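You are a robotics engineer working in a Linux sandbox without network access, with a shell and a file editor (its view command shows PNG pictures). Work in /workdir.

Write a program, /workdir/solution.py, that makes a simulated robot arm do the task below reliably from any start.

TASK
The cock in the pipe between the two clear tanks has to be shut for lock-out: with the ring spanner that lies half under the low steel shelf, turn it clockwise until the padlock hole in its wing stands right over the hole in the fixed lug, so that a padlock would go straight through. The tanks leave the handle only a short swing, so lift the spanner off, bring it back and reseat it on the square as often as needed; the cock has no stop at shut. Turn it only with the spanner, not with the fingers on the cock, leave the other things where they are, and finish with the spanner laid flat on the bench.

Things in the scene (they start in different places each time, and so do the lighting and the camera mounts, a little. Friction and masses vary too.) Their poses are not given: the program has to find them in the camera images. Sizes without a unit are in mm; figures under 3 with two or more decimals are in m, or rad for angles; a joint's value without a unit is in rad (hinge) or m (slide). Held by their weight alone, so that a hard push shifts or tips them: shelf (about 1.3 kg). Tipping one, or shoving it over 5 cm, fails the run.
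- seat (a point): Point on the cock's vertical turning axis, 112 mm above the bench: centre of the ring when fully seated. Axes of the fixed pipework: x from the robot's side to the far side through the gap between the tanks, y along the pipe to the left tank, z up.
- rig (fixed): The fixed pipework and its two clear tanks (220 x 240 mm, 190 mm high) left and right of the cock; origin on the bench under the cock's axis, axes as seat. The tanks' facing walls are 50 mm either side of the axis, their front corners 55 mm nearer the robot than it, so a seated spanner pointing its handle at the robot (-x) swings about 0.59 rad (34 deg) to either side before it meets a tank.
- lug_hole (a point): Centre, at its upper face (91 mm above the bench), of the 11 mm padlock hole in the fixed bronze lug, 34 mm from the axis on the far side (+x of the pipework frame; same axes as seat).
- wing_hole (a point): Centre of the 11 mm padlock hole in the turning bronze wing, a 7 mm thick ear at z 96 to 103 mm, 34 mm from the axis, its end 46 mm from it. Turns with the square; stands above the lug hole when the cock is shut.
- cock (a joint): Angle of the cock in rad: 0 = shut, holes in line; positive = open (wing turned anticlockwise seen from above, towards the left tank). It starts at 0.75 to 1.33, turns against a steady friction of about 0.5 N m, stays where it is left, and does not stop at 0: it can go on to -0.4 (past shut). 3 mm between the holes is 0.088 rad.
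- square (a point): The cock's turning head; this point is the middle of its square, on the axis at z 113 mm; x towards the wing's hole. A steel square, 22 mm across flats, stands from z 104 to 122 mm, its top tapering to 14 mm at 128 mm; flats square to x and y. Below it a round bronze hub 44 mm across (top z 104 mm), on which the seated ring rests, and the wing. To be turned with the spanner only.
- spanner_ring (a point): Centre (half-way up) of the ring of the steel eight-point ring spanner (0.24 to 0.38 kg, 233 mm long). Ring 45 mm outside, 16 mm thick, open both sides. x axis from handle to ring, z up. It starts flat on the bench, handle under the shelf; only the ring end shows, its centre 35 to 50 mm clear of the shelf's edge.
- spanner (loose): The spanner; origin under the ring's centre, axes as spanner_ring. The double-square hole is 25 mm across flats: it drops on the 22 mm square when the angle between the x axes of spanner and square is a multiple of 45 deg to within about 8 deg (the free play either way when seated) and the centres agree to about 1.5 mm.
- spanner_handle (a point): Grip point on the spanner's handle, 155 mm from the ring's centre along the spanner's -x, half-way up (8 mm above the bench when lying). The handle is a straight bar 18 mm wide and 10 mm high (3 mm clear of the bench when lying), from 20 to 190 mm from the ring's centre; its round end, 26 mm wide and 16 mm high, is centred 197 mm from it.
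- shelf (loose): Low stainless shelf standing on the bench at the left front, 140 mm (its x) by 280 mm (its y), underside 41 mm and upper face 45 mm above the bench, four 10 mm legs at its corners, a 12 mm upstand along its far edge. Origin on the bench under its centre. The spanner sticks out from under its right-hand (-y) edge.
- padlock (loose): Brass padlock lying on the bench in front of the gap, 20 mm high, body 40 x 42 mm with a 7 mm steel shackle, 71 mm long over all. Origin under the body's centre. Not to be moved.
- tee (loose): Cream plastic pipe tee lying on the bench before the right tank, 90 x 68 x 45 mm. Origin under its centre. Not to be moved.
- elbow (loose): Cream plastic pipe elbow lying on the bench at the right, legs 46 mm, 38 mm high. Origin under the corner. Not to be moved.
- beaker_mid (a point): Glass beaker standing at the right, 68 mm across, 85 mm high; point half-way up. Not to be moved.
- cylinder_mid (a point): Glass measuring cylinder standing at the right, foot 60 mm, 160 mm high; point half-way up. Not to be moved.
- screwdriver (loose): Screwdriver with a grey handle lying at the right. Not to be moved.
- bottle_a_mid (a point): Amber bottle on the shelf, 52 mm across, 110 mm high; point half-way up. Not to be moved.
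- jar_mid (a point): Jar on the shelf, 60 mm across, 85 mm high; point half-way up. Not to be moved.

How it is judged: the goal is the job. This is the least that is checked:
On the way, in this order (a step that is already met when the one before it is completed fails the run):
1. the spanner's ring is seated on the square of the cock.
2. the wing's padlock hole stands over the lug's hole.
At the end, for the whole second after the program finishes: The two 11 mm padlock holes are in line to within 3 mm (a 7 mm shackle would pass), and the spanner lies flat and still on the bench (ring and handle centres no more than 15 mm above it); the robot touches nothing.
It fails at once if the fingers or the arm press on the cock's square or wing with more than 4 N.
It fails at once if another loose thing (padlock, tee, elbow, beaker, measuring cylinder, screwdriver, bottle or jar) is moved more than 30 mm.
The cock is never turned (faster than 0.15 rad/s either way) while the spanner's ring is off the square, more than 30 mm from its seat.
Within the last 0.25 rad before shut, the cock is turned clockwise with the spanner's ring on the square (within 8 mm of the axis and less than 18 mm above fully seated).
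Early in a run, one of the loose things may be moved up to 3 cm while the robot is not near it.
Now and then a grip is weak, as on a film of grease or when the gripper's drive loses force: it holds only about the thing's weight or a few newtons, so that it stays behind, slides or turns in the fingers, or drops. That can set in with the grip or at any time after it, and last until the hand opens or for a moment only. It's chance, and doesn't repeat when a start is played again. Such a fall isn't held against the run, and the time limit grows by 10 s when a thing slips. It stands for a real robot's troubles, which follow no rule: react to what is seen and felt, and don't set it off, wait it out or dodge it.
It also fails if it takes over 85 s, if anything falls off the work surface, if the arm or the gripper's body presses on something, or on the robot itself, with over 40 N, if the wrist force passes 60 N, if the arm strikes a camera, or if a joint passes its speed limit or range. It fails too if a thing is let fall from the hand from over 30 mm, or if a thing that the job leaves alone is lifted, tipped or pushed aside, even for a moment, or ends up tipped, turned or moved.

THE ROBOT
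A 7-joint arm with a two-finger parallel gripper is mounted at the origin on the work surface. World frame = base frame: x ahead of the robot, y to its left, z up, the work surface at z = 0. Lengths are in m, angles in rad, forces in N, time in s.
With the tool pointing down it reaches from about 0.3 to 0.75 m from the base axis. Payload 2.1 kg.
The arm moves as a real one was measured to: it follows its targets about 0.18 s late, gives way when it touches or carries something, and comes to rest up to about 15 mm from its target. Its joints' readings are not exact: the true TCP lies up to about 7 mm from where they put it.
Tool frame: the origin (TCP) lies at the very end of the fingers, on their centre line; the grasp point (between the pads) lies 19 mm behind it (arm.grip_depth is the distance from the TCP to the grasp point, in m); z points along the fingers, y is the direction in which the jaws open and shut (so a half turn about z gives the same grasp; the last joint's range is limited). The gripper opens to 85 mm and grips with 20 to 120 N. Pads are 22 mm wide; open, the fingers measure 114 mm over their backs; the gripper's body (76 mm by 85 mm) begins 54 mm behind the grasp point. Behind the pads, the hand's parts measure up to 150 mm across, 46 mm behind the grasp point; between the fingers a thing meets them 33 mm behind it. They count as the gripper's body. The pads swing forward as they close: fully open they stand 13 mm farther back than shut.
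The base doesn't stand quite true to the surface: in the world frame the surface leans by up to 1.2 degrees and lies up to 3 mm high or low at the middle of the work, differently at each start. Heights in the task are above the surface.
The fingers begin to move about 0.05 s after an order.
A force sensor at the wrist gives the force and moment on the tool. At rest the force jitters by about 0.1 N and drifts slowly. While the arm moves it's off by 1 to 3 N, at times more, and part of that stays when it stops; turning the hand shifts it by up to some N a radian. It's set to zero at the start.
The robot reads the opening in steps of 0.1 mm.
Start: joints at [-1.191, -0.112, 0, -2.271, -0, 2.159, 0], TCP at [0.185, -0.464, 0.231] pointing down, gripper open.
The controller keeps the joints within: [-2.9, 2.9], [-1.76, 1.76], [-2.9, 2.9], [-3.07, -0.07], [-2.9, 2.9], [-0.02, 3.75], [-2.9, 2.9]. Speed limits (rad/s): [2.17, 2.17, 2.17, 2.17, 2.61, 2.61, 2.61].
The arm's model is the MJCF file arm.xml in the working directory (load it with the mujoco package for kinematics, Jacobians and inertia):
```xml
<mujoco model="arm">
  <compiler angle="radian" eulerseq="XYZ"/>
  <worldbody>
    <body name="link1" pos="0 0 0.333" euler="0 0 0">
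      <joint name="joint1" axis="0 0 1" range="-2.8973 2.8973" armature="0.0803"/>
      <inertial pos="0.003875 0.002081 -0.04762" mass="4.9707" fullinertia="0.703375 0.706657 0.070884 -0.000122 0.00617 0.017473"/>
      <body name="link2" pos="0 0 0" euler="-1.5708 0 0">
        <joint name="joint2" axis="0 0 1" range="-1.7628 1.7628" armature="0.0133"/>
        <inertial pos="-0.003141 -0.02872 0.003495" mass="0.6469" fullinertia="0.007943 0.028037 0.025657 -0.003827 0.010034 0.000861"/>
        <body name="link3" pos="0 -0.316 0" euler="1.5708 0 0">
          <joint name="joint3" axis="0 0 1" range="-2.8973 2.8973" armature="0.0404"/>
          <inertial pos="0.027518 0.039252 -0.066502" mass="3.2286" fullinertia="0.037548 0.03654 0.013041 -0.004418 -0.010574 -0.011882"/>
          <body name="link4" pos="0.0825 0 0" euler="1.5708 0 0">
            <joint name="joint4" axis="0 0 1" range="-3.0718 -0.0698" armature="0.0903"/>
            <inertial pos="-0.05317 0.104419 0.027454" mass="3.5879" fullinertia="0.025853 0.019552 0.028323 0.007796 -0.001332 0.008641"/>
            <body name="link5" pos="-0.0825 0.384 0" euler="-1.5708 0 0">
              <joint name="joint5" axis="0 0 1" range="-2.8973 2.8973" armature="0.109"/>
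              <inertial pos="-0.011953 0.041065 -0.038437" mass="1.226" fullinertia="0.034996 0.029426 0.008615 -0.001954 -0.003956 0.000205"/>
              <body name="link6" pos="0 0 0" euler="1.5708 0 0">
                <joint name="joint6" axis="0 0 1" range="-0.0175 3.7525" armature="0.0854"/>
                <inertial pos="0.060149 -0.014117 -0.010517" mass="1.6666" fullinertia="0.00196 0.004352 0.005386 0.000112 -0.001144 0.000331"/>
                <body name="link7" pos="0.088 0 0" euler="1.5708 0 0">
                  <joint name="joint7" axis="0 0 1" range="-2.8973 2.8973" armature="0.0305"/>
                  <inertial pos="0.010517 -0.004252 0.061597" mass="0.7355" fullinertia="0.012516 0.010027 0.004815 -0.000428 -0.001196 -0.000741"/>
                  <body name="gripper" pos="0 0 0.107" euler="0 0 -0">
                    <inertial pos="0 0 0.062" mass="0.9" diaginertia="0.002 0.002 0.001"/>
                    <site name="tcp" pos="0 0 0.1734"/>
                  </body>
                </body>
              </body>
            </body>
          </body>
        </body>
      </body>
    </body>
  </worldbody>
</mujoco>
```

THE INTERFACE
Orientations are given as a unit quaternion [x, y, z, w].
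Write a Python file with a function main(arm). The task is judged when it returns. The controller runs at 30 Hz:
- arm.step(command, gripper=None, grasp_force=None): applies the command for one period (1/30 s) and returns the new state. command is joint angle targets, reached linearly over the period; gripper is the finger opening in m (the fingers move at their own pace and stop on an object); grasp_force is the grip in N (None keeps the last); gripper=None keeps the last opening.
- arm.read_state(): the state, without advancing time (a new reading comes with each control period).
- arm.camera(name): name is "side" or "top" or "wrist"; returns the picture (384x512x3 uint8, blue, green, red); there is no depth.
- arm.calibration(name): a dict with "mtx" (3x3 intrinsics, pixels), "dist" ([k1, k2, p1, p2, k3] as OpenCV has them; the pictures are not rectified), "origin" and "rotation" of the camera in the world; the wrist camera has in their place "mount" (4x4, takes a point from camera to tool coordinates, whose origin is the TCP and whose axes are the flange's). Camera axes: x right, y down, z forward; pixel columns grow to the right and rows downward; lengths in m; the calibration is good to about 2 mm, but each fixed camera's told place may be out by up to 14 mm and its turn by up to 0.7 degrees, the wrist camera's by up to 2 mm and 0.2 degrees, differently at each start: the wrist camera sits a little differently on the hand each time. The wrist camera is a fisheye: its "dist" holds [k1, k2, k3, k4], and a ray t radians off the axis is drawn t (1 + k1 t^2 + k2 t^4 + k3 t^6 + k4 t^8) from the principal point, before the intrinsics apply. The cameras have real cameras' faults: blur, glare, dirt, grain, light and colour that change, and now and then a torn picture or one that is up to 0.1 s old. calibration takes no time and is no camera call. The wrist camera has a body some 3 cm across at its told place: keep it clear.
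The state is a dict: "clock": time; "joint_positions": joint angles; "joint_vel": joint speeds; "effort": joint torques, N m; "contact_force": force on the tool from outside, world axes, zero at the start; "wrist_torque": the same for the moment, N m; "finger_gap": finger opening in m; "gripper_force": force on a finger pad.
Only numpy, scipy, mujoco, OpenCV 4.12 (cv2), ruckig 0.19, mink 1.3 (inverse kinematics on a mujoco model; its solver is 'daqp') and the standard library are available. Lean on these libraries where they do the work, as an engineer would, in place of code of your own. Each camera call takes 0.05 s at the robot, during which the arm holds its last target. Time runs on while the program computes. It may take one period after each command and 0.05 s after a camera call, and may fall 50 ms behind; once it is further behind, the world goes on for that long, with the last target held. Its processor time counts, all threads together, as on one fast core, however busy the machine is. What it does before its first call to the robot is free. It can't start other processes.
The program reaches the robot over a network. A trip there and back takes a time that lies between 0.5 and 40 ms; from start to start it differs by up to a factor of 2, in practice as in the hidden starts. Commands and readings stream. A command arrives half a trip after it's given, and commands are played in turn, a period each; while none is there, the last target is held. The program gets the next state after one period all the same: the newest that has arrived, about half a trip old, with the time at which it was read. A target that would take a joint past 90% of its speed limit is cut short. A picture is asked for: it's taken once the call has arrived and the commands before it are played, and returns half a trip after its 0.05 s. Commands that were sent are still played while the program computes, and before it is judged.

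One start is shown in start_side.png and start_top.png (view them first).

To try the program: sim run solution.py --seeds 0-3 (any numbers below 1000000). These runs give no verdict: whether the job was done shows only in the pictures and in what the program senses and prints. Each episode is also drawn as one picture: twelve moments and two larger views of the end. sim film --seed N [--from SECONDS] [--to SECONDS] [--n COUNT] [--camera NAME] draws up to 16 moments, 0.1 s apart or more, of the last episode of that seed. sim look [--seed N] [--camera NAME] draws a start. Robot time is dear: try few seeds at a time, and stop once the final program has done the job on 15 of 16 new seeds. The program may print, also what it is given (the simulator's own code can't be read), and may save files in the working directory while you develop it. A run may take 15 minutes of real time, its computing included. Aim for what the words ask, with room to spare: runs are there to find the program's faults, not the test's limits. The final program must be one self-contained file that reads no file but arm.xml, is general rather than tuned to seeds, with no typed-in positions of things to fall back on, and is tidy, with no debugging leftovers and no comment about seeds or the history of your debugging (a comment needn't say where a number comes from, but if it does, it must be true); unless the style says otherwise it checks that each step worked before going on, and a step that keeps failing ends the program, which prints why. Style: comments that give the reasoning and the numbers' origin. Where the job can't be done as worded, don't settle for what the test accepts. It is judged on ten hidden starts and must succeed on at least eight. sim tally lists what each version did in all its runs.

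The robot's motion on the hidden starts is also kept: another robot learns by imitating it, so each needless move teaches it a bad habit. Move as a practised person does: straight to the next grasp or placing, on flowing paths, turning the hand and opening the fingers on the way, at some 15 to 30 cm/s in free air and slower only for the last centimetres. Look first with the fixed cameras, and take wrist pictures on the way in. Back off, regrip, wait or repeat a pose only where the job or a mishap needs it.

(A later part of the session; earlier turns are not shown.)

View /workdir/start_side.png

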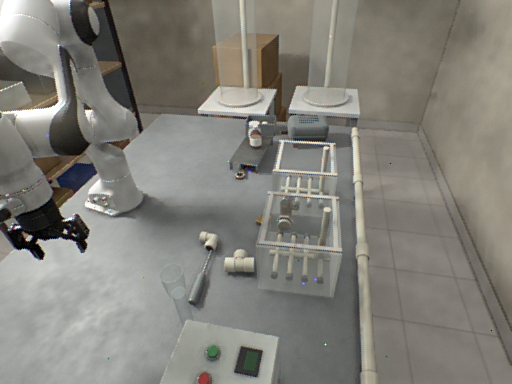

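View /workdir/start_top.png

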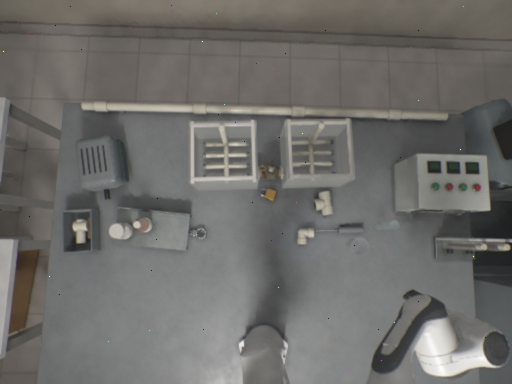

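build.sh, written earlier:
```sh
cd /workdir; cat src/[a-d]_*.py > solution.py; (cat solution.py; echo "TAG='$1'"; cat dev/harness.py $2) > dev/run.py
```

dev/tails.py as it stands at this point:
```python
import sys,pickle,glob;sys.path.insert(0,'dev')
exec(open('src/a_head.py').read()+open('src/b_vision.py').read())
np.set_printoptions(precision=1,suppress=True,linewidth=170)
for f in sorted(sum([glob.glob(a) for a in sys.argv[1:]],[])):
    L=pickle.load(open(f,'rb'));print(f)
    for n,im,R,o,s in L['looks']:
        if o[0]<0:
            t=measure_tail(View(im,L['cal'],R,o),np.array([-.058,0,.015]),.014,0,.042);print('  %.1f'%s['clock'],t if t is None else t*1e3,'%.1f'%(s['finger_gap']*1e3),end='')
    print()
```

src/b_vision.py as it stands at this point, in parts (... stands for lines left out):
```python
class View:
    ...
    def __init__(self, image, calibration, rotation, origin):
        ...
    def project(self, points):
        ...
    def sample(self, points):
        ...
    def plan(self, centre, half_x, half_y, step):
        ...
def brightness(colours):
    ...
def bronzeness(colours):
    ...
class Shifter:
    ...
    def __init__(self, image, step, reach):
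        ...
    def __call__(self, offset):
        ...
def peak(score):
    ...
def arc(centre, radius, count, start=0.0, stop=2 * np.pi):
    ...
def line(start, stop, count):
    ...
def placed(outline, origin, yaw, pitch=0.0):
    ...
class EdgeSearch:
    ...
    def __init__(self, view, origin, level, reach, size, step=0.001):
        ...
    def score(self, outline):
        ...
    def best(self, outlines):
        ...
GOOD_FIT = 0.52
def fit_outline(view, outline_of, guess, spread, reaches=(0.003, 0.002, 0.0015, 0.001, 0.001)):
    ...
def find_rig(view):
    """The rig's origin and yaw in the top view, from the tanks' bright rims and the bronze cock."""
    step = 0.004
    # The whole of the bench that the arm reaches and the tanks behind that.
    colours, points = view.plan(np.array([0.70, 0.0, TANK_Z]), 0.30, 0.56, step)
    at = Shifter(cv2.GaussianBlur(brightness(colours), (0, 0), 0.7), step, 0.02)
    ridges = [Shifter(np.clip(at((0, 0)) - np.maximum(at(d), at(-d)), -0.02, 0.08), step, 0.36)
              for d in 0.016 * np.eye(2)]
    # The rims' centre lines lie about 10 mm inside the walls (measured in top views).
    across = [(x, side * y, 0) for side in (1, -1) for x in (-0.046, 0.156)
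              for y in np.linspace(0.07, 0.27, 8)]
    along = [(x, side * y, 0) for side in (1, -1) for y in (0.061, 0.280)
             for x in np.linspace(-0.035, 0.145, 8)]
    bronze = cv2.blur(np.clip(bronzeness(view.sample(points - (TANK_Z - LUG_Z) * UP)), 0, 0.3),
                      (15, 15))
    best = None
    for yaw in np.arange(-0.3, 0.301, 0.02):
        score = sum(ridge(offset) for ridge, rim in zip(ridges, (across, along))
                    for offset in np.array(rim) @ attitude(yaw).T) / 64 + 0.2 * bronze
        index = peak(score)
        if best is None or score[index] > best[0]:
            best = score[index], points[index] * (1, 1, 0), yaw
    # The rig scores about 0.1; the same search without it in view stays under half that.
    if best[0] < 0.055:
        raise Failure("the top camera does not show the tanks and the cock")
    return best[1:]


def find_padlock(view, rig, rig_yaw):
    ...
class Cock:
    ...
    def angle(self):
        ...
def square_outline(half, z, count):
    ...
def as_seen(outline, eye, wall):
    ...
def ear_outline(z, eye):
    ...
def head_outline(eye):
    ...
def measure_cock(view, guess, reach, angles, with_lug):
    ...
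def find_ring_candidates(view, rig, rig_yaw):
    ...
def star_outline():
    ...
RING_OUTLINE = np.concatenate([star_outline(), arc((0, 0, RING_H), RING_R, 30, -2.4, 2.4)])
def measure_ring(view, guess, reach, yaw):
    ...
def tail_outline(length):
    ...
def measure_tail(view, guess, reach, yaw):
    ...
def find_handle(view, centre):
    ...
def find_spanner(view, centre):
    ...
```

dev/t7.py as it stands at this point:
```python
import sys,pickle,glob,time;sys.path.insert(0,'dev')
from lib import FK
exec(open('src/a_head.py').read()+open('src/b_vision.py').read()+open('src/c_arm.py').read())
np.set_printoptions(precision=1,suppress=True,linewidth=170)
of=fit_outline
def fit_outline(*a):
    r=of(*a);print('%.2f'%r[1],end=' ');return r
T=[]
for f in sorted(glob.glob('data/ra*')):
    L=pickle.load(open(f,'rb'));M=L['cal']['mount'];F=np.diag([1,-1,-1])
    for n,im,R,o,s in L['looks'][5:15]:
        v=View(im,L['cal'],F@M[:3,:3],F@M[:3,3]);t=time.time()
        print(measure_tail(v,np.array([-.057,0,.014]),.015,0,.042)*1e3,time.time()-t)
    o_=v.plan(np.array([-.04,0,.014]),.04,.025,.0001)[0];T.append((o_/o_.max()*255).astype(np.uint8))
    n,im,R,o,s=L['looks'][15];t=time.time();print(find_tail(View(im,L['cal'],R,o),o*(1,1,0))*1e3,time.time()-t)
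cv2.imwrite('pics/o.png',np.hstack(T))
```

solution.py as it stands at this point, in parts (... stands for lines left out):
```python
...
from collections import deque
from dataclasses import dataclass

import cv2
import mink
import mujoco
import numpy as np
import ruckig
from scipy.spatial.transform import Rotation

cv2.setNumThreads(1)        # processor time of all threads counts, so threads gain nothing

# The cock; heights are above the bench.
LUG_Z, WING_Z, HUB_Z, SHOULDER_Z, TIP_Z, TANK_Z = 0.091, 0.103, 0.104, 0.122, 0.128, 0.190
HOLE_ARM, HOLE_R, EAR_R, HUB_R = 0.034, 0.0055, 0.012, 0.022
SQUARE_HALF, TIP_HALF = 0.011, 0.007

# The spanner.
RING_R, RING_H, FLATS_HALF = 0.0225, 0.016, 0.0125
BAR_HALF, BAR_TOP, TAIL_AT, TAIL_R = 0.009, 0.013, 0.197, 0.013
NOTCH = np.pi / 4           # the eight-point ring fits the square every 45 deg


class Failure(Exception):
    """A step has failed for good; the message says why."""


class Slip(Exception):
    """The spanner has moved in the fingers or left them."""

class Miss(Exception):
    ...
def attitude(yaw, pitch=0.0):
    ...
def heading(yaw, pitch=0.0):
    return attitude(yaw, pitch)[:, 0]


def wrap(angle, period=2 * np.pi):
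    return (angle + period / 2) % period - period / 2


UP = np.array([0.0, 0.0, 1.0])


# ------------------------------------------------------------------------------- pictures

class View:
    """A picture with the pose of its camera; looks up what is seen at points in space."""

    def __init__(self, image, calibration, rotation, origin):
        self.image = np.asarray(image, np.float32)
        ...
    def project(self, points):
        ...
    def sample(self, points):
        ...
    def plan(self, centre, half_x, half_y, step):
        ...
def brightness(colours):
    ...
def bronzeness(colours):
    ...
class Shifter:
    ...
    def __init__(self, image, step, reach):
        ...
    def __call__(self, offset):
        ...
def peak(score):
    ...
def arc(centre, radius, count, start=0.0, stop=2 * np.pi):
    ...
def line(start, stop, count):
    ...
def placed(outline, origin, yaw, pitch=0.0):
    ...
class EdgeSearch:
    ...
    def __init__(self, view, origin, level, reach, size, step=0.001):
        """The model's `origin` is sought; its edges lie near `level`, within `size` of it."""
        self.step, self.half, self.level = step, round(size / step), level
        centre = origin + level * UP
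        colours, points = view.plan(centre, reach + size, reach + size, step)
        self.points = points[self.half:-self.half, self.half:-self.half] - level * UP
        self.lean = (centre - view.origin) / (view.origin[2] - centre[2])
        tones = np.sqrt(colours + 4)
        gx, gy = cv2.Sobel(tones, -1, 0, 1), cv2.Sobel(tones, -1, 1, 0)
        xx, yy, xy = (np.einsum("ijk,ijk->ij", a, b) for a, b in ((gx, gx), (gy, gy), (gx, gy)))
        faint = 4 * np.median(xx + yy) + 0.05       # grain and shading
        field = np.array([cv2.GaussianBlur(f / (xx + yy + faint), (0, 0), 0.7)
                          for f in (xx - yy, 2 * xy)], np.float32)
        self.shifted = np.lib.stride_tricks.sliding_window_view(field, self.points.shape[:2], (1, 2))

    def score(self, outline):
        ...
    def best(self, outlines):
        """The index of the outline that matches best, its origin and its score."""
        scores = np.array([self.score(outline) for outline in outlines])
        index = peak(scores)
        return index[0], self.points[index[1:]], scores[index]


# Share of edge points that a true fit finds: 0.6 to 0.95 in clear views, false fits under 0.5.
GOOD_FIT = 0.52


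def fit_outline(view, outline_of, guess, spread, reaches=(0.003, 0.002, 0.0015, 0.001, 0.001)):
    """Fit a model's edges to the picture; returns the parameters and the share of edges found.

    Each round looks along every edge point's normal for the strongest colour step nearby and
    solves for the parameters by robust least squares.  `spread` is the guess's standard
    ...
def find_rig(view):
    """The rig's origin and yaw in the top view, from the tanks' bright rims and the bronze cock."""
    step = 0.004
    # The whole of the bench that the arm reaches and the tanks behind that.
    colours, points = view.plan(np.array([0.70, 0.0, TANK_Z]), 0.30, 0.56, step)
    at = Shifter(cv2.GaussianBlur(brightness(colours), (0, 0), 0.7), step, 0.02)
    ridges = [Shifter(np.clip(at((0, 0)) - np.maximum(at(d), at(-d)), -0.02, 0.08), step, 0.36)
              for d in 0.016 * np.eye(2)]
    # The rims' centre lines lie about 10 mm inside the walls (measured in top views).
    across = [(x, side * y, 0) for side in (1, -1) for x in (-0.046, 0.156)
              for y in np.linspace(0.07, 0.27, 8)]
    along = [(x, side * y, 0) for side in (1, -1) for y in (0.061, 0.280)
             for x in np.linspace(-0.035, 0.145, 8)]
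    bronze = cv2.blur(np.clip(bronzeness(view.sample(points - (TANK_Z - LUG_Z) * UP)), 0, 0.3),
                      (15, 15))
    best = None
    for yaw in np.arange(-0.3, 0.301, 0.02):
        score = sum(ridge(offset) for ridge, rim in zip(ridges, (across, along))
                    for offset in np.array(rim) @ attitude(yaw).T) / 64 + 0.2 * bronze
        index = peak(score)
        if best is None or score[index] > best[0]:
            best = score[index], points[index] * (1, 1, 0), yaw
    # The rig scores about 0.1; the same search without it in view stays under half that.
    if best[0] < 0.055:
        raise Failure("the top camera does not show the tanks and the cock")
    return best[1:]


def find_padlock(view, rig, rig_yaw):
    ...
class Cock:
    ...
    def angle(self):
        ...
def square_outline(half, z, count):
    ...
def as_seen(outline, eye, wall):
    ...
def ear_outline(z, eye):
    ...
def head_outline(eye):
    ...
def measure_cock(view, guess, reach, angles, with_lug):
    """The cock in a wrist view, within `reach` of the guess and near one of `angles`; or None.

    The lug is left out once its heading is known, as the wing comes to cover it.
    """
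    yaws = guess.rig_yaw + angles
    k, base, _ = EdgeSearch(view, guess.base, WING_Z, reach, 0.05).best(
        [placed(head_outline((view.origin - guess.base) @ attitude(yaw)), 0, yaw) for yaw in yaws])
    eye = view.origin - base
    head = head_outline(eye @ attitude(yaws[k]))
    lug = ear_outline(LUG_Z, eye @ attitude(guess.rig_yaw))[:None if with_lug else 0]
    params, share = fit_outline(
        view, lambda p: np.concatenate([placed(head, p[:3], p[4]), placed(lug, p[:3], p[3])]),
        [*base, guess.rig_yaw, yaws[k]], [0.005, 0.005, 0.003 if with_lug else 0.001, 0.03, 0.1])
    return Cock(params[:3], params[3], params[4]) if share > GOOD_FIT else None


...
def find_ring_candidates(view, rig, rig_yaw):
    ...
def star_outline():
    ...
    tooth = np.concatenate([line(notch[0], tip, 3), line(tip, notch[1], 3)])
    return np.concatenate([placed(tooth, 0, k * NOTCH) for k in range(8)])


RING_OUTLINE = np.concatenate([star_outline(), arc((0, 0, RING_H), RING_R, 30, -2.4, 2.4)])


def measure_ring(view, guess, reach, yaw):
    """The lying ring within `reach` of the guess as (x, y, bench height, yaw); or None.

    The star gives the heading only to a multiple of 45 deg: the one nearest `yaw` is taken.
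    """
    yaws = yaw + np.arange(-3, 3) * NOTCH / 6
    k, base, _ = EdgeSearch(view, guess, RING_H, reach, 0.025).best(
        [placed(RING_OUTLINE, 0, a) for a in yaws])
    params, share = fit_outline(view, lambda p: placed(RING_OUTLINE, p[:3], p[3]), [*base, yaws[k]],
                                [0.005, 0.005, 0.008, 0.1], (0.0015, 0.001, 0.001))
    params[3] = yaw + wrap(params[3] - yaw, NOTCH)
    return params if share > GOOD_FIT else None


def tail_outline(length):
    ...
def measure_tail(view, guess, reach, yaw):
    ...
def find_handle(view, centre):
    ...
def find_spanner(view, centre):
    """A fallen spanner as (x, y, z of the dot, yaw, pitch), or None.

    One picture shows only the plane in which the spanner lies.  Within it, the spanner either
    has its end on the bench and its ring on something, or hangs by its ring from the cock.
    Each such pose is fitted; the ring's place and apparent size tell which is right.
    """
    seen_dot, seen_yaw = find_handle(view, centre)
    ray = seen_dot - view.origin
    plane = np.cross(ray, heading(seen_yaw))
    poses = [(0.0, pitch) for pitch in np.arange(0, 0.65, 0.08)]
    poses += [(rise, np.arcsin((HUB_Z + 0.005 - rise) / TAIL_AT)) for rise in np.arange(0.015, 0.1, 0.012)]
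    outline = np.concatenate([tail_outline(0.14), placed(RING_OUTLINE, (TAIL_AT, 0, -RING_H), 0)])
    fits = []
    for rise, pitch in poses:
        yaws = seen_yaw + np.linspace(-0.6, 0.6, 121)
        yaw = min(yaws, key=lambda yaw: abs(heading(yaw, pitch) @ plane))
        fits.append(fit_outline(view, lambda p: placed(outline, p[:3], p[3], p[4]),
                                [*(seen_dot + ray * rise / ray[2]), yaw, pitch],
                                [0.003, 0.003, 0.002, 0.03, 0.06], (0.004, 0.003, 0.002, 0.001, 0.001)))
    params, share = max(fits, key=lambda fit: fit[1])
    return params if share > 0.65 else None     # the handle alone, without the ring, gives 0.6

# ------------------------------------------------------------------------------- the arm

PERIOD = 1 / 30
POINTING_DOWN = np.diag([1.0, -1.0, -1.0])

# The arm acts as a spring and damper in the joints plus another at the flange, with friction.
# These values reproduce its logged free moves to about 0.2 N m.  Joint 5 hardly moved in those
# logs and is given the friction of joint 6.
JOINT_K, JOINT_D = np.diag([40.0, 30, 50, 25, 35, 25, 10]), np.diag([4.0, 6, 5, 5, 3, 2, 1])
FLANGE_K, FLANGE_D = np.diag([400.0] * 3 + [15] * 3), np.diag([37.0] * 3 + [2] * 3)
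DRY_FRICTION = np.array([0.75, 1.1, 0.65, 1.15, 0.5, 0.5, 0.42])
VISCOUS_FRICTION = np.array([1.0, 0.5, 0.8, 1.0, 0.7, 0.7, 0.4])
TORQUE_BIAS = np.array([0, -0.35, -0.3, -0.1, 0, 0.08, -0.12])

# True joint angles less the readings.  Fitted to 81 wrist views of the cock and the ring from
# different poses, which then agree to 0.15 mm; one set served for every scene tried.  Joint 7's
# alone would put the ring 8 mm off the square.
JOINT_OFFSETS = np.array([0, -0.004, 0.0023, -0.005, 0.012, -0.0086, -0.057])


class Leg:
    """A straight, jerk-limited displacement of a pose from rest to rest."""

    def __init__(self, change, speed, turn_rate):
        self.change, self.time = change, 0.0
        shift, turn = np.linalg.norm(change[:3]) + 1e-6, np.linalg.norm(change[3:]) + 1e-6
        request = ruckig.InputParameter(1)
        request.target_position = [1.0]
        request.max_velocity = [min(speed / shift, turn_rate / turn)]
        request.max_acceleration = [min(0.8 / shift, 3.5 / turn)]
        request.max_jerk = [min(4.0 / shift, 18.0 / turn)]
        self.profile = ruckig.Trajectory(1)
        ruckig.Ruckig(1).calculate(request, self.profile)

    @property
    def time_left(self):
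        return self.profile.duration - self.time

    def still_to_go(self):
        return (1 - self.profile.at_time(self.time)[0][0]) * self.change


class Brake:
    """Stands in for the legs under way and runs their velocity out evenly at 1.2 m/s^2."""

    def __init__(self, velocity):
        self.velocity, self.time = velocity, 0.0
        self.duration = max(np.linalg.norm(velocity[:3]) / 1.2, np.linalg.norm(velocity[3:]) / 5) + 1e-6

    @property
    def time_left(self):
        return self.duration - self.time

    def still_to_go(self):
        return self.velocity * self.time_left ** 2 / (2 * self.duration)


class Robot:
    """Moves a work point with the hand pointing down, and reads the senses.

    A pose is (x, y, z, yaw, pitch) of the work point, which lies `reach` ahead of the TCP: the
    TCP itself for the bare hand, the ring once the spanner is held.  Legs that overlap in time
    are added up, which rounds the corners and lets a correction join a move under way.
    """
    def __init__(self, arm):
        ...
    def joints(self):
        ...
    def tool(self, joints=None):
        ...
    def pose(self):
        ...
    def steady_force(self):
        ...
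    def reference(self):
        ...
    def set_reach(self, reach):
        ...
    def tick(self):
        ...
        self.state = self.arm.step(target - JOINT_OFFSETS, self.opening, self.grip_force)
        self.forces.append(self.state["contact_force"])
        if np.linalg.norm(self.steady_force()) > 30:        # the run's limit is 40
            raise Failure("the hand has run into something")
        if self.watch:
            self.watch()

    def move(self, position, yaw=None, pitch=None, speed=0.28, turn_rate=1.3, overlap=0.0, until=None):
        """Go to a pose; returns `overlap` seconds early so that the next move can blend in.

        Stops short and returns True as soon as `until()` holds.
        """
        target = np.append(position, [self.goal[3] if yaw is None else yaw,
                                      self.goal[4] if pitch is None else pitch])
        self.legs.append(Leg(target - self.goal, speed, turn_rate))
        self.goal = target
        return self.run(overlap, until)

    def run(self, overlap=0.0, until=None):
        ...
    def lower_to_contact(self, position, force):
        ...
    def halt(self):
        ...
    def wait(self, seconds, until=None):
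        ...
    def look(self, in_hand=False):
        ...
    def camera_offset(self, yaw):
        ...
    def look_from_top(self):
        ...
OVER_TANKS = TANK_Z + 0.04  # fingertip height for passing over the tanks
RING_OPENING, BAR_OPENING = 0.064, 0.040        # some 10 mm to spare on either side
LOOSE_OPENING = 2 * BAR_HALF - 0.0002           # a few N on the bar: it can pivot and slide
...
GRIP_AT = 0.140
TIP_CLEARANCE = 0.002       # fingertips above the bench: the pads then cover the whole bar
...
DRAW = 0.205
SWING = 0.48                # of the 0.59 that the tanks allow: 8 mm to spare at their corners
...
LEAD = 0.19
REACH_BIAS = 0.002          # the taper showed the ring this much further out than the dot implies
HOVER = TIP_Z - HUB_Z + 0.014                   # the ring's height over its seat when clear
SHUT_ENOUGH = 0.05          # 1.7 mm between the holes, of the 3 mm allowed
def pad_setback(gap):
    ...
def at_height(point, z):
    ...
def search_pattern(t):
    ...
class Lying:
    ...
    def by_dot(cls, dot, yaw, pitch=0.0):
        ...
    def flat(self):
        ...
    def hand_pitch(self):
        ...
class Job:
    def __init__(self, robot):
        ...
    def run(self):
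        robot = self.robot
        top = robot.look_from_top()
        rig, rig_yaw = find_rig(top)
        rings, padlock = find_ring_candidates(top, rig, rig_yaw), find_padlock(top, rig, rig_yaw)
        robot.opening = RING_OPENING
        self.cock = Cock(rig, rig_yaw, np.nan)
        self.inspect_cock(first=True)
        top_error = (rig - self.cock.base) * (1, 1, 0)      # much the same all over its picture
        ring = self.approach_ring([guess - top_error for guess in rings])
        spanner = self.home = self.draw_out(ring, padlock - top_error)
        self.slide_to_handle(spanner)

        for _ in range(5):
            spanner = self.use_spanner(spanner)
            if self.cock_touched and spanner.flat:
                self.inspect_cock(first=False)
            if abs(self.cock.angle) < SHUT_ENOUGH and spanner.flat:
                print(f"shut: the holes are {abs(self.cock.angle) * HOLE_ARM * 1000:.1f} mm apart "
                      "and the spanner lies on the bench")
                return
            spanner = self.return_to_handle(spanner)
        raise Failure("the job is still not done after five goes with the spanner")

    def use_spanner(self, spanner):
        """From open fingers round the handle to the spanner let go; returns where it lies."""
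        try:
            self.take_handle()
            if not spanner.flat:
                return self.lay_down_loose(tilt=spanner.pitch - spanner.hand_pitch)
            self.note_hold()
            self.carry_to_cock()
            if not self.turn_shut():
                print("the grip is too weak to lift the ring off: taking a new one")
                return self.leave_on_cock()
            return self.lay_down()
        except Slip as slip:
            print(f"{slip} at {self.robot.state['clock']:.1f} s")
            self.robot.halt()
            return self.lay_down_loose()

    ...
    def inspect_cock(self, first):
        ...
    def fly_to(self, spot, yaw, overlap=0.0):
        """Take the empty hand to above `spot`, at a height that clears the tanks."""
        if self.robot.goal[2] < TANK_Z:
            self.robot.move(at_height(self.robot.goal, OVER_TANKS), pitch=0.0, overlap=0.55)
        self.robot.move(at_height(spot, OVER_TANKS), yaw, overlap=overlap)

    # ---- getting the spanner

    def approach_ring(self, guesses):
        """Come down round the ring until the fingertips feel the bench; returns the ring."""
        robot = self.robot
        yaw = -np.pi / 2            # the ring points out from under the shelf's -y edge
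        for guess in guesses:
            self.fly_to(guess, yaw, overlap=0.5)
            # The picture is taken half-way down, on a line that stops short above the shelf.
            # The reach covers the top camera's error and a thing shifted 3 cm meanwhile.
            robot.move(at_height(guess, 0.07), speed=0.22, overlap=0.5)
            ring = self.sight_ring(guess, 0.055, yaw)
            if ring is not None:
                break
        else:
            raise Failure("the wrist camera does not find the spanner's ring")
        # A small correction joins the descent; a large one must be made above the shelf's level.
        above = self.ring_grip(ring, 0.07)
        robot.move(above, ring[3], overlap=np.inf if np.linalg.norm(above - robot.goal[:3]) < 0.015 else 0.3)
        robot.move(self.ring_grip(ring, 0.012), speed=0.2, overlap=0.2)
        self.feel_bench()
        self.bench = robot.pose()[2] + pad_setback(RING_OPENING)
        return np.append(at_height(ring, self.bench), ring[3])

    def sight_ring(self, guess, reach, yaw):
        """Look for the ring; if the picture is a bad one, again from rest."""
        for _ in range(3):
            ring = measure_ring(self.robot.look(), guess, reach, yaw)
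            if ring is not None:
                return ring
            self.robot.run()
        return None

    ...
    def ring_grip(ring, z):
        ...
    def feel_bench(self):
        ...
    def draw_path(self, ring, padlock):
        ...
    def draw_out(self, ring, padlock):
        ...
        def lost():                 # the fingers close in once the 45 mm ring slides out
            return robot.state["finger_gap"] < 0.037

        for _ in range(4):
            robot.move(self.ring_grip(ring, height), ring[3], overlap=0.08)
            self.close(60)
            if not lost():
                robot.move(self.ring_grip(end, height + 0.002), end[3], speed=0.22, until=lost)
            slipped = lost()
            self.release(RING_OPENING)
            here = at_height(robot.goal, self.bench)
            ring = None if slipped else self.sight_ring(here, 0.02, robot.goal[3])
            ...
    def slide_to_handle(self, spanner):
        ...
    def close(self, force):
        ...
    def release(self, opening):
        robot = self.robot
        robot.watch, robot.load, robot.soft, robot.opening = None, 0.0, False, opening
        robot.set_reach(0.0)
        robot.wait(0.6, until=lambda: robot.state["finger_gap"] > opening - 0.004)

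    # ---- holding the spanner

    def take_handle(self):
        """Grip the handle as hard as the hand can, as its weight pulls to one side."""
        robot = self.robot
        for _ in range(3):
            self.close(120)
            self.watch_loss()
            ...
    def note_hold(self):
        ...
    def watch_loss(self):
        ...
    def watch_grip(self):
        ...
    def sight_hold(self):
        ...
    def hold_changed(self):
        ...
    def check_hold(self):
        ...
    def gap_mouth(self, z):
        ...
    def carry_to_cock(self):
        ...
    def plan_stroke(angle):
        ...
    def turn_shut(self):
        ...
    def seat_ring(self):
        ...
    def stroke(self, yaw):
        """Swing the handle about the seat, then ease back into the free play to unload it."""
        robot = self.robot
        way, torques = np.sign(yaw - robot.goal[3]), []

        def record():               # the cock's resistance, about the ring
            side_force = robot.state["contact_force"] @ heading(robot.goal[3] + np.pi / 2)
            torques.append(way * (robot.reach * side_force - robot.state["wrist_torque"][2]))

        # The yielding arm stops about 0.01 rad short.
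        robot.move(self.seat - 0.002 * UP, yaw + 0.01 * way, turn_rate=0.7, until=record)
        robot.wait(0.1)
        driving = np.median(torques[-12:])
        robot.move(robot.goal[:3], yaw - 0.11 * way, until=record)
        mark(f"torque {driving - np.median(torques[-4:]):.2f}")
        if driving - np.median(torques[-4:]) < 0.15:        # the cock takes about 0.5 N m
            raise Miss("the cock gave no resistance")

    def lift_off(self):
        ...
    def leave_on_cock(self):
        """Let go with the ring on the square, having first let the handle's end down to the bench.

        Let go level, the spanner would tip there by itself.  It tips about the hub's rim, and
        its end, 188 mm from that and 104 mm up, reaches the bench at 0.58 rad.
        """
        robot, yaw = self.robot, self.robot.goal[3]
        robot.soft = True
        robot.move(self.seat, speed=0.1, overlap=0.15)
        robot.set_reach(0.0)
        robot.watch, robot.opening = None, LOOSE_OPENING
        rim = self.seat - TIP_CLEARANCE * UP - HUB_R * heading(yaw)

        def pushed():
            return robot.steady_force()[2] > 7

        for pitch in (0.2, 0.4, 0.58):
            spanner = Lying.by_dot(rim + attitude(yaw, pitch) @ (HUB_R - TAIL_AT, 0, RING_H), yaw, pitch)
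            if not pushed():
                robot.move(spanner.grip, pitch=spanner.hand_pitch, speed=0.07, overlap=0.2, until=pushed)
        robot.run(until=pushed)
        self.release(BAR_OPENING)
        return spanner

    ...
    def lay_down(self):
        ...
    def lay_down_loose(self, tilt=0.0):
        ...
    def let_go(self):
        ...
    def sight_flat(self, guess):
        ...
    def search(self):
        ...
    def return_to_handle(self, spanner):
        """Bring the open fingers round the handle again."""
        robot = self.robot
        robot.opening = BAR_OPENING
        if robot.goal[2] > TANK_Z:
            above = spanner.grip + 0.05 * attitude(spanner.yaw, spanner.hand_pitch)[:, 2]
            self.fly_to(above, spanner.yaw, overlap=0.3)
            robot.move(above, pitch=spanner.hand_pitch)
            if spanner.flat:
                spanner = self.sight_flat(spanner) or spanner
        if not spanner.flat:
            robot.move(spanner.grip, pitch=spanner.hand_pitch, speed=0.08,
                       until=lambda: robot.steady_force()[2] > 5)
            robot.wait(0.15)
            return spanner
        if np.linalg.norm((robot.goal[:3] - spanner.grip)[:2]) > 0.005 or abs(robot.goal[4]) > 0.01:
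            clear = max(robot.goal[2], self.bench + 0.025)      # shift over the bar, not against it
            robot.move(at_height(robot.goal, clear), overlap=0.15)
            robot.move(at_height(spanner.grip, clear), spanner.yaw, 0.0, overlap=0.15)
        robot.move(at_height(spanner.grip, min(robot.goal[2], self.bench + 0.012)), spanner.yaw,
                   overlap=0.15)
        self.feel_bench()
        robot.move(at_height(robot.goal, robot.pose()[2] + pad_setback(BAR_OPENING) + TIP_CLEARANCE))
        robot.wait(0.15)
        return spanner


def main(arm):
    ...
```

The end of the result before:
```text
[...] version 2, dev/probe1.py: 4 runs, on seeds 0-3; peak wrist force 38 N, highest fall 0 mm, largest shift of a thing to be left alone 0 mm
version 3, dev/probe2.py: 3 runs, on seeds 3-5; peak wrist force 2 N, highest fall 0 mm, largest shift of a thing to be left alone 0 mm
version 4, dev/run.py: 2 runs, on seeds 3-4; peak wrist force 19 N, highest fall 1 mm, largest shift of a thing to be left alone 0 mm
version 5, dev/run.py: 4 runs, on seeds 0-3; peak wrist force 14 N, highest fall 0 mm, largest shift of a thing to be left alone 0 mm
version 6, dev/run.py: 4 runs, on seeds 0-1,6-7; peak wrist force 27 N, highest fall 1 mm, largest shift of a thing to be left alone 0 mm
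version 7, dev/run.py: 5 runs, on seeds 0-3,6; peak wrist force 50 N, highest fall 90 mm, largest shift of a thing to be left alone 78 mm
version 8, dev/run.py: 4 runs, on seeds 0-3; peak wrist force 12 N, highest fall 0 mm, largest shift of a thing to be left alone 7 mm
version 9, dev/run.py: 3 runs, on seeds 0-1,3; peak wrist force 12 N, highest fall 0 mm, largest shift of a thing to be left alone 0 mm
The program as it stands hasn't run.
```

```bash
cd /workdir && cat > dev/scores.py <<'E'
import sys,pickle,glob;sys.path.insert(0,'dev')
exec(open('src/a_head.py').read()+open('src/b_vision.py').read())
of=fit_outline;S=[];B=[]
def fit_outline(*a):
    r=of(*a);S.append(r);return r
ob=EdgeSearch.best
def nb(s,o):
    r=ob(s,o);B.append(r[2]);return r
EdgeSearch.best=nb
out={k:[] for k in 'cT cF eT eF rT rF rigT rigF'.split()}
for f in sorted(sum([glob.glob(a) for a in sys.argv[1:]],[])):
    L=pickle.load(open(f,'rb'));vs=[View(im,L['cal'],Q,o) for n,im,Q,o,s in L['looks']]
    if len(vs)<8:continue
    top=View(L['top'][0][0],L['top'][0][1],Rotation.from_quat(L['top'][0][1]['rotation']).as_matrix(),L['top'][0][1]['origin'])
    rig,yaw=find_rig(top)
    m={}
    for n,t in L['marks']:m.setdefault(t,n)
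    A=np.arange(.68,1.45,.08);E=np.arange(-.45,1.45,.08)
    rec=lambda k:out[k].append((B[-1],S[-1][1]))
    for v,l in zip(vs,L['looks']):
        if l[0]<=m['approach_ring']:
            c=measure_cock(v,Cock(rig,yaw,0),.045,A,True);rec('cT');p=S[-1][0]
    for d in ((-.1,0),(.1,0),(0,.1),(0,-.1),(-.1,.1),(-.1,-.1),(-.07,0),(.07,0)):
        measure_cock(vs[0],Cock(p[:3]+(*d,0),yaw,0),.045,A,True);rec('cF')
    measure_cock(vs[0],Cock(p[:3],yaw,0),.045,np.arange(-.4,.3,.08),True);rec('cF')
    c=Cock(p[:3],p[3],0)
    if measure_cock(vs[-1],c,.012,E,False) is not None or 1:
        rec('eT');measure_cock(vs[-2],c,.012,E,False);rec('eT')
        measure_cock(vs[-1],c,.012,np.arange(.45,1.45,.08),False);rec('eF')
        for d in ((-.03,0),(.03,0),(0,.03),(0,-.03)):
            measure_cock(vs[-1],Cock(p[:3]+(*d,0),yaw,0),.012,E,False);rec('eF')
    g=find_ring_candidates(top,rig,yaw)[0]-(rig-p[:3])*(1,1,0)
    v=[v for v,l in zip(vs,L['looks']) if m['approach_ring']<l[0]<=m['draw_out']][0]
    measure_ring(v,g,.055,-1.57);rec('rT');r=S[-1][0]
    for d in ((-.09,0),(.09,0),(0,.09),(0,-.09),(.09,.09),(-.09,.09),(.09,-.09),(-.09,-.09)):
        measure_ring(v,r[:3]*(1,1,0)+(*d,0),.055,-1.57);rec('rF')
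    for v,l in zip(vs,L['looks']):
        if m['draw_out']<l[0]<=m['take_handle']:
            pos=L['ticks'][l[0]-1][1];measure_ring(v,pos[:3]*(1,1,0)+(0,0,r[2]),.02,pos[3]);rec('rT')
for k,a in out.items():
    if a:
        a=np.array(a);a=a[np.argsort(a[:,0])];a=a[:10] if k[-1]=='T' else a[-10:];print(k,len(out[k]),' '.join('%.2f/%.2f'%tuple(x) for x in a), 'med',np.median(out[k],0).round(2))
E
python dev/scores.py 'data/r[a-c]_*' 'data/rf_*'
```

```text
Traceback (most recent call last):
  File "/workdir/dev/scores.py", line 21, in <module>
    if l[0]<=m['approach_ring']:
             ~^^^^^^^^^^^^^^^^^
KeyError: 'approach_ring'
```

```bash
cd /workdir && sed -i "s/^    A=np.arange/    if 'approach_ring' not in m or 'take_handle' not in m:continue\n    A=np.arange/" dev/scores.py && python dev/scores.py 'data/r[a-f]_*'
```

```text
cT 38 0.58/0.61 0.59/0.64 0.59/0.64 0.59/0.64 0.59/0.64 0.59/0.64 0.59/0.64 0.60/0.73 0.60/0.73 0.60/0.71 med [0.67 0.76]
cF 171 0.43/0.41 0.43/0.41 0.43/0.41 0.46/0.49 0.46/0.49 0.55/0.46 0.56/0.46 0.56/0.46 0.56/0.46 0.57/0.43 med [0.26 0.41]
eT 38 0.08/0.54 0.08/0.48 0.08/0.57 0.13/0.40 0.14/0.22 0.14/0.29 0.25/0.46 0.37/0.51 0.53/0.57 0.54/0.61 med [0.6  0.64]
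eF 95 0.33/0.44 0.34/0.50 0.34/0.52 0.34/0.42 0.34/0.51 0.35/0.50 0.36/0.40 0.39/0.47 0.40/0.44 0.41/0.45 med [0.24 0.47]
rT 40 0.04/0.45 0.29/0.81 0.29/0.83 0.29/0.83 0.35/0.67 0.36/0.71 0.36/0.71 0.37/0.62 0.37/0.82 0.38/0.74 med [0.57 0.82]
rF 152 0.25/0.49 0.25/0.63 0.26/0.45 0.27/0.53 0.27/0.53 0.28/0.49 0.28/0.49 0.28/0.49 0.28/0.64 0.30/0.54 med [0.19 0.5 ]
```

```bash
cd /workdir && sed -i "s/pos\[3\]);rec('rT')/pos[3]);rec('r2T')/; s/rigT rigF/r2T/" dev/scores.py && python dev/scores.py 'data/r[a-f]_*' | grep ^r
cat > dev/rigs.py <<'E'
import sys,pickle,glob;sys.path.insert(0,'dev')
src=open('src/a_head.py').read()+open('src/b_vision.py').read()
src=src.replace("    if best[0] < 0.055:","    SC.append(best[0])\n    if 0:");SC=[]
exec(src)
seen=set()
for f in sorted(glob.glob('data/r[a-f]_*')):
    if f[-9:] in seen:continue
    seen.add(f[-9:]);L=pickle.load(open(f,'rb'));im,c=L['top'][0];R=Rotation.from_quat(c['rotation']).as_matrix()
    v=View(im,c,R,c['origin']);rig,yaw=find_rig(v)
    q=v.project(rig+np.array([[-.07,-.3,.19],[.19,-.3,.19],[.19,.3,.19],[-.07,.3,.19],[-.07,-.3,0],[.19,-.3,0],[.19,.3,0],[-.07,.3,0]])@attitude(yaw).T)
    im2=im.copy();cv2.fillConvexPoly(im2,cv2.convexHull(q.astype(np.int32)),np.median(im.reshape(-1,3),0).tolist())
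    find_rig(View(im2,c,R,c['origin']));print(f,np.round(SC[-2:],3))
E
python dev/rigs.py
```

```text
rT 19 0.61/0.86 0.61/0.86 0.65/0.86 0.65/0.85 0.66/0.87 0.66/0.87 0.67/0.77 0.67/0.77 0.68/0.63 0.68/0.74 med [0.68 0.86]
rF 152 0.25/0.49 0.25/0.63 0.26/0.45 0.27/0.53 0.27/0.53 0.28/0.49 0.28/0.49 0.28/0.49 0.28/0.64 0.30/0.54 med [0.19 0.5 ]
r2T 21 0.04/0.45 0.29/0.81 0.29/0.83 0.29/0.83 0.35/0.67 0.36/0.71 0.36/0.71 0.37/0.62 0.37/0.82 0.38/0.74 med [0.39 0.81]
data/ra_01551.pkl [0.093 0.033]
data/ra_84540.pkl [0.102 0.036]
data/rb_06425.pkl [0.093 0.031]
data/rb_34347.pkl [0.089 0.03 ]
data/rb_68366.pkl [0.106 0.027]
data/rc_60797.pkl [0.106 0.034]
data/rc_82798.pkl [0.101 0.035]
```

```bash
cd /workdir && cat dev/ed.py && cat > /tmp/e.py <<'E'
exec(open('dev/ed.py').read())
edit('src/b_vision.py')
rep('''# Share of edge points that a true fit finds: 0.6 to 0.95 in clear views, false fits under 0.5.
GOOD_FIT = 0.52
''','''# In wrist views the cock and the ring score 0.55 or more and the clutter round them mostly under
# 0.3.  A fit to the real thing then finds more than half of the outline's points.
GOOD_MATCH, GOOD_FIT = 0.35, 0.45
''')
rep('''    k, base, _ = EdgeSearch(view, guess.base''','''    k, base, score = EdgeSearch(view, guess.base''')
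rep('''    return Cock(params[:3], params[3], params[4]) if share > GOOD_FIT else None''',
'''    return Cock(params[:3], *params[3:]) if score > GOOD_MATCH and share > GOOD_FIT else None''')
rep('''def measure_ring(view, guess, reach, yaw):''','''def measure_ring(view, guess, reach, yaw, least_score):''')
rep('''    k, base, _ = EdgeSearch(view, guess, RING_H''','''    k, base, score = EdgeSearch(view, guess, RING_H''')
rep('''    params, share = fit_outline(view, lambda p: placed(RING_OUTLINE, p[:3], p[3]), [*base, yaws[k]],
                                [0.005, 0.005, 0.008, 0.1], (0.0015, 0.001, 0.001))''','''    params, share = fit_outline(
        view, lambda p: placed(RING_OUTLINE, p[:3], p[3]),
        [*base, yaws[k]], [0.005, 0.005, 0.008, 0.1], (0.0015, 0.001, 0.001))''')
rep('''    return params if share > GOOD_FIT else None''','''    return params if score > least_score and share > GOOD_FIT else None''')
rep('''    # The rig scores about 0.1; the same search without it in view stays under half that.''',
'''    # In top views the rig scores about 0.1, and the rest of the bench about 0.03.''')
rep('''        self.shifted = np.lib.stride_tricks.sliding_window_view(field, self.points.shape[:2], (1, 2))''',
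'''        self.shifted = sliding_window_view(field, self.points.shape[:2], (1, 2))''')
rep('''    poses += [(rise, np.arcsin((HUB_Z + 0.005 - rise) / TAIL_AT)) for rise in np.arange(0.015, 0.1, 0.012)]''',
'''    poses += [(rise, np.arcsin((HUB_Z + 0.005 - rise) / TAIL_AT))
              for rise in np.arange(0.015, 0.1, 0.012)]''')
rep('''        fits.append(fit_outline(view, lambda p: placed(outline, p[:3], p[3], p[4]),
                                [*(seen_dot + ray * rise / ray[2]), yaw, pitch],
                                [0.003, 0.003, 0.002, 0.03, 0.06], (0.004, 0.003, 0.002, 0.001, 0.001)))''',
'''        fits.append(fit_outline(
            view, lambda p: placed(outline, p[:3], p[3], p[4]),
            [*(seen_dot + ray * rise / ray[2]), yaw, pitch], [0.003, 0.003, 0.002, 0.03, 0.06],
            (0.004, 0.003, 0.002, 0.001, 0.001)))''')
save()
edit('src/a_head.py')
rep("import ruckig\n","import ruckig\nfrom numpy.lib.stride_tricks import sliding_window_view\n")
rep('''

UP = np.array([0.0, 0.0, 1.0])
''','')
rep('''every 45 deg
''','''every 45 deg

UP = np.array([0.0, 0.0, 1.0])
''')
save()
edit('src/c_arm.py')
rep('''        self.duration = max(np.linalg.norm(velocity[:3]) / 1.2, np.linalg.norm(velocity[3:]) / 5) + 1e-6''',
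'''        speed, turn_rate = np.linalg.norm(velocity[:3]), np.linalg.norm(velocity[3:])
        self.duration = max(speed / 1.2, turn_rate / 5, 1e-6)''')
rep('"""Moves a work point with the hand pointing down, and reads the senses.','"""Moves a work point, with the hand pointing down or nearly so, and reads the senses.')
rep('''    def move(self, position, yaw=None, pitch=None, speed=0.28, turn_rate=1.3, overlap=0.0, until=None):''',
'''    def move(self, position, yaw=None, pitch=None, speed=0.28, turn_rate=1.3, overlap=0.0,
             until=None):''')
save()
edit('src/d_task.py')
rep('''        mark(f"torque {driving - np.median(torques[-4:]):.2f}")\n''','')
rep('''    def sight_ring(self, guess, reach, yaw):''','''    def sight_ring(self, guess, reach, yaw, least_score=GOOD_MATCH):''')
rep("measure_ring(self.robot.look(), guess, reach, yaw)","measure_ring(self.robot.look(), guess, reach, yaw, least_score)")
rep('''            ring = None if slipped else self.sight_ring(here, 0.02, robot.goal[3])''',
'''            # Between the fingers the ring is partly hidden and scores only 0.3 to 0.4.
            ring = None if slipped else self.sight_ring(here, 0.02, robot.goal[3], 0.2)''')
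rep('''        robot.move(above, ring[3], overlap=np.inf if np.linalg.norm(above - robot.goal[:3]) < 0.015 else 0.3)''',
'''        small = np.linalg.norm(above - robot.goal[:3]) < 0.015
        robot.move(above, ring[3], overlap=np.inf if small else 0.3)''')
rep('''                print("the grip is too weak to lift the ring off: taking a new one")''','''                print("the grip does not lift the ring off: taking a new one")''')
rep('''            spanner = Lying.by_dot(rim + attitude(yaw, pitch) @ (HUB_R - TAIL_AT, 0, RING_H), yaw, pitch)
            if not pushed():
                robot.move(spanner.grip, pitch=spanner.hand_pitch, speed=0.07, overlap=0.2, until=pushed)''',
'''            dot = rim + attitude(yaw, pitch) @ (HUB_R - TAIL_AT, 0, RING_H)
            spanner = Lying.by_dot(dot, yaw, pitch)
            if not pushed():
                robot.move(spanner.grip, pitch=spanner.hand_pitch, speed=0.07, overlap=0.2,
                           until=pushed)''')
rep('''        robot.move(at_height(robot.goal, robot.pose()[2] + pad_setback(BAR_OPENING) + TIP_CLEARANCE))''',
'''        bench = robot.pose()[2] + pad_setback(BAR_OPENING)
        robot.move(at_height(robot.goal, bench + TIP_CLEARANCE))''')
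save()
E
python /tmp/e.py; sed -i 's/measure_ring(v,g,.055,-1.57)/measure_ring(v,g,.055,-1.57,0)/' dev/scores.py
cat > dev/offs.py <<'E'
_ic=Job.inspect_cock
def _ic2(s,first):
    _ic(s,first)
    if first:s.true=s.cock.base.copy()
_cc=Job.carry_to_cock
def _cc2(s):
    if s.seat is None:
        s.cock.base=s.cock.base+{6425:(.007,.002,0),34347:(-.003,-.009,0)}[int(s.robot.arm.calibration('top')['origin'][0]*1e7%1e5)]
    _cc(s)
Job.carry_to_cock=_cc2
E
sh dev/build.sh g dev/offs.py; awk 'length>100{print FILENAME":"FNR": "length}' solution.py; python -m pyflakes solution.py; sim run dev/run.py --seeds 0-1
```

```text
def edit(path):
    global s,P
    P=path;s=open(path).read()
def save():open(P,'w').write(s)
def between(a,b,new):
    global s
    i=s.index(a);j=s.index(b,i) if b else len(s);s=s[:i]+new+s[j:]
def rep(a,b):
    global s
    assert a in s,a
    s=s.replace(a,b)
seed 0: ran (35.08 s)
  peaks (forces smoothed over 0.04 s; joint_speed as a share of its limit): {'wrist_N': 10.65, 'joint_speed': 0.71}
  printed:
    data/rg_06425.pkl
    the cock stands at 1.212 rad
    the ring rests on top of the square: feeling for it
    the cock stands at -0.012 rad
    shut: the holes are 0.4 mm apart and the spanner lies on the bench
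    5:0.80 5:0.78 4:0.71 ring-top [-2.9, -8.0] ring [460.5, 248.6, 7.6, -1500.8] cock [671.4, -53.4, 2.1, -93.8] bend 0.00 4:0.69 hold [-60.4, 1.5, 8.1] seat [-6.9, -2.2, 4.1] seat [-6.3, -1.5, 3.6] 5:0.77 5:0.75
seed 1: ran (33.21 s)
  peaks (forces smoothed over 0.04 s; joint_speed as a share of its limit): {'wrist_N': 11.16, 'joint_speed': 0.69}
  printed:
    data/rg_34347.pkl
    the cock stands at 0.924 rad
    the ring rests on top of the square: feeling for it
    the cock stands at 0.015 rad
    shut: the holes are 0.5 mm apart and the spanner lies on the bench
    5:0.61 5:0.66 4:0.88 ring-top [-3.6, 0.7] ring [423.3, 260.3, 4.6, -1581.8] cock [664.9, 69.7, -1.4, 95.4] bend 0.00 4:0.85 hold [-60.9, -0.4, -1.2] seat [1.9, 8.9, 2.2] seat [4.7, 9.6, 3.0] 5:0.56 5:0.64
seed 0 drawn, picture: /workdir/pics/film_39_0.png
seed 1 drawn, picture: /workdir/pics/film_39_1.png
2 run
```

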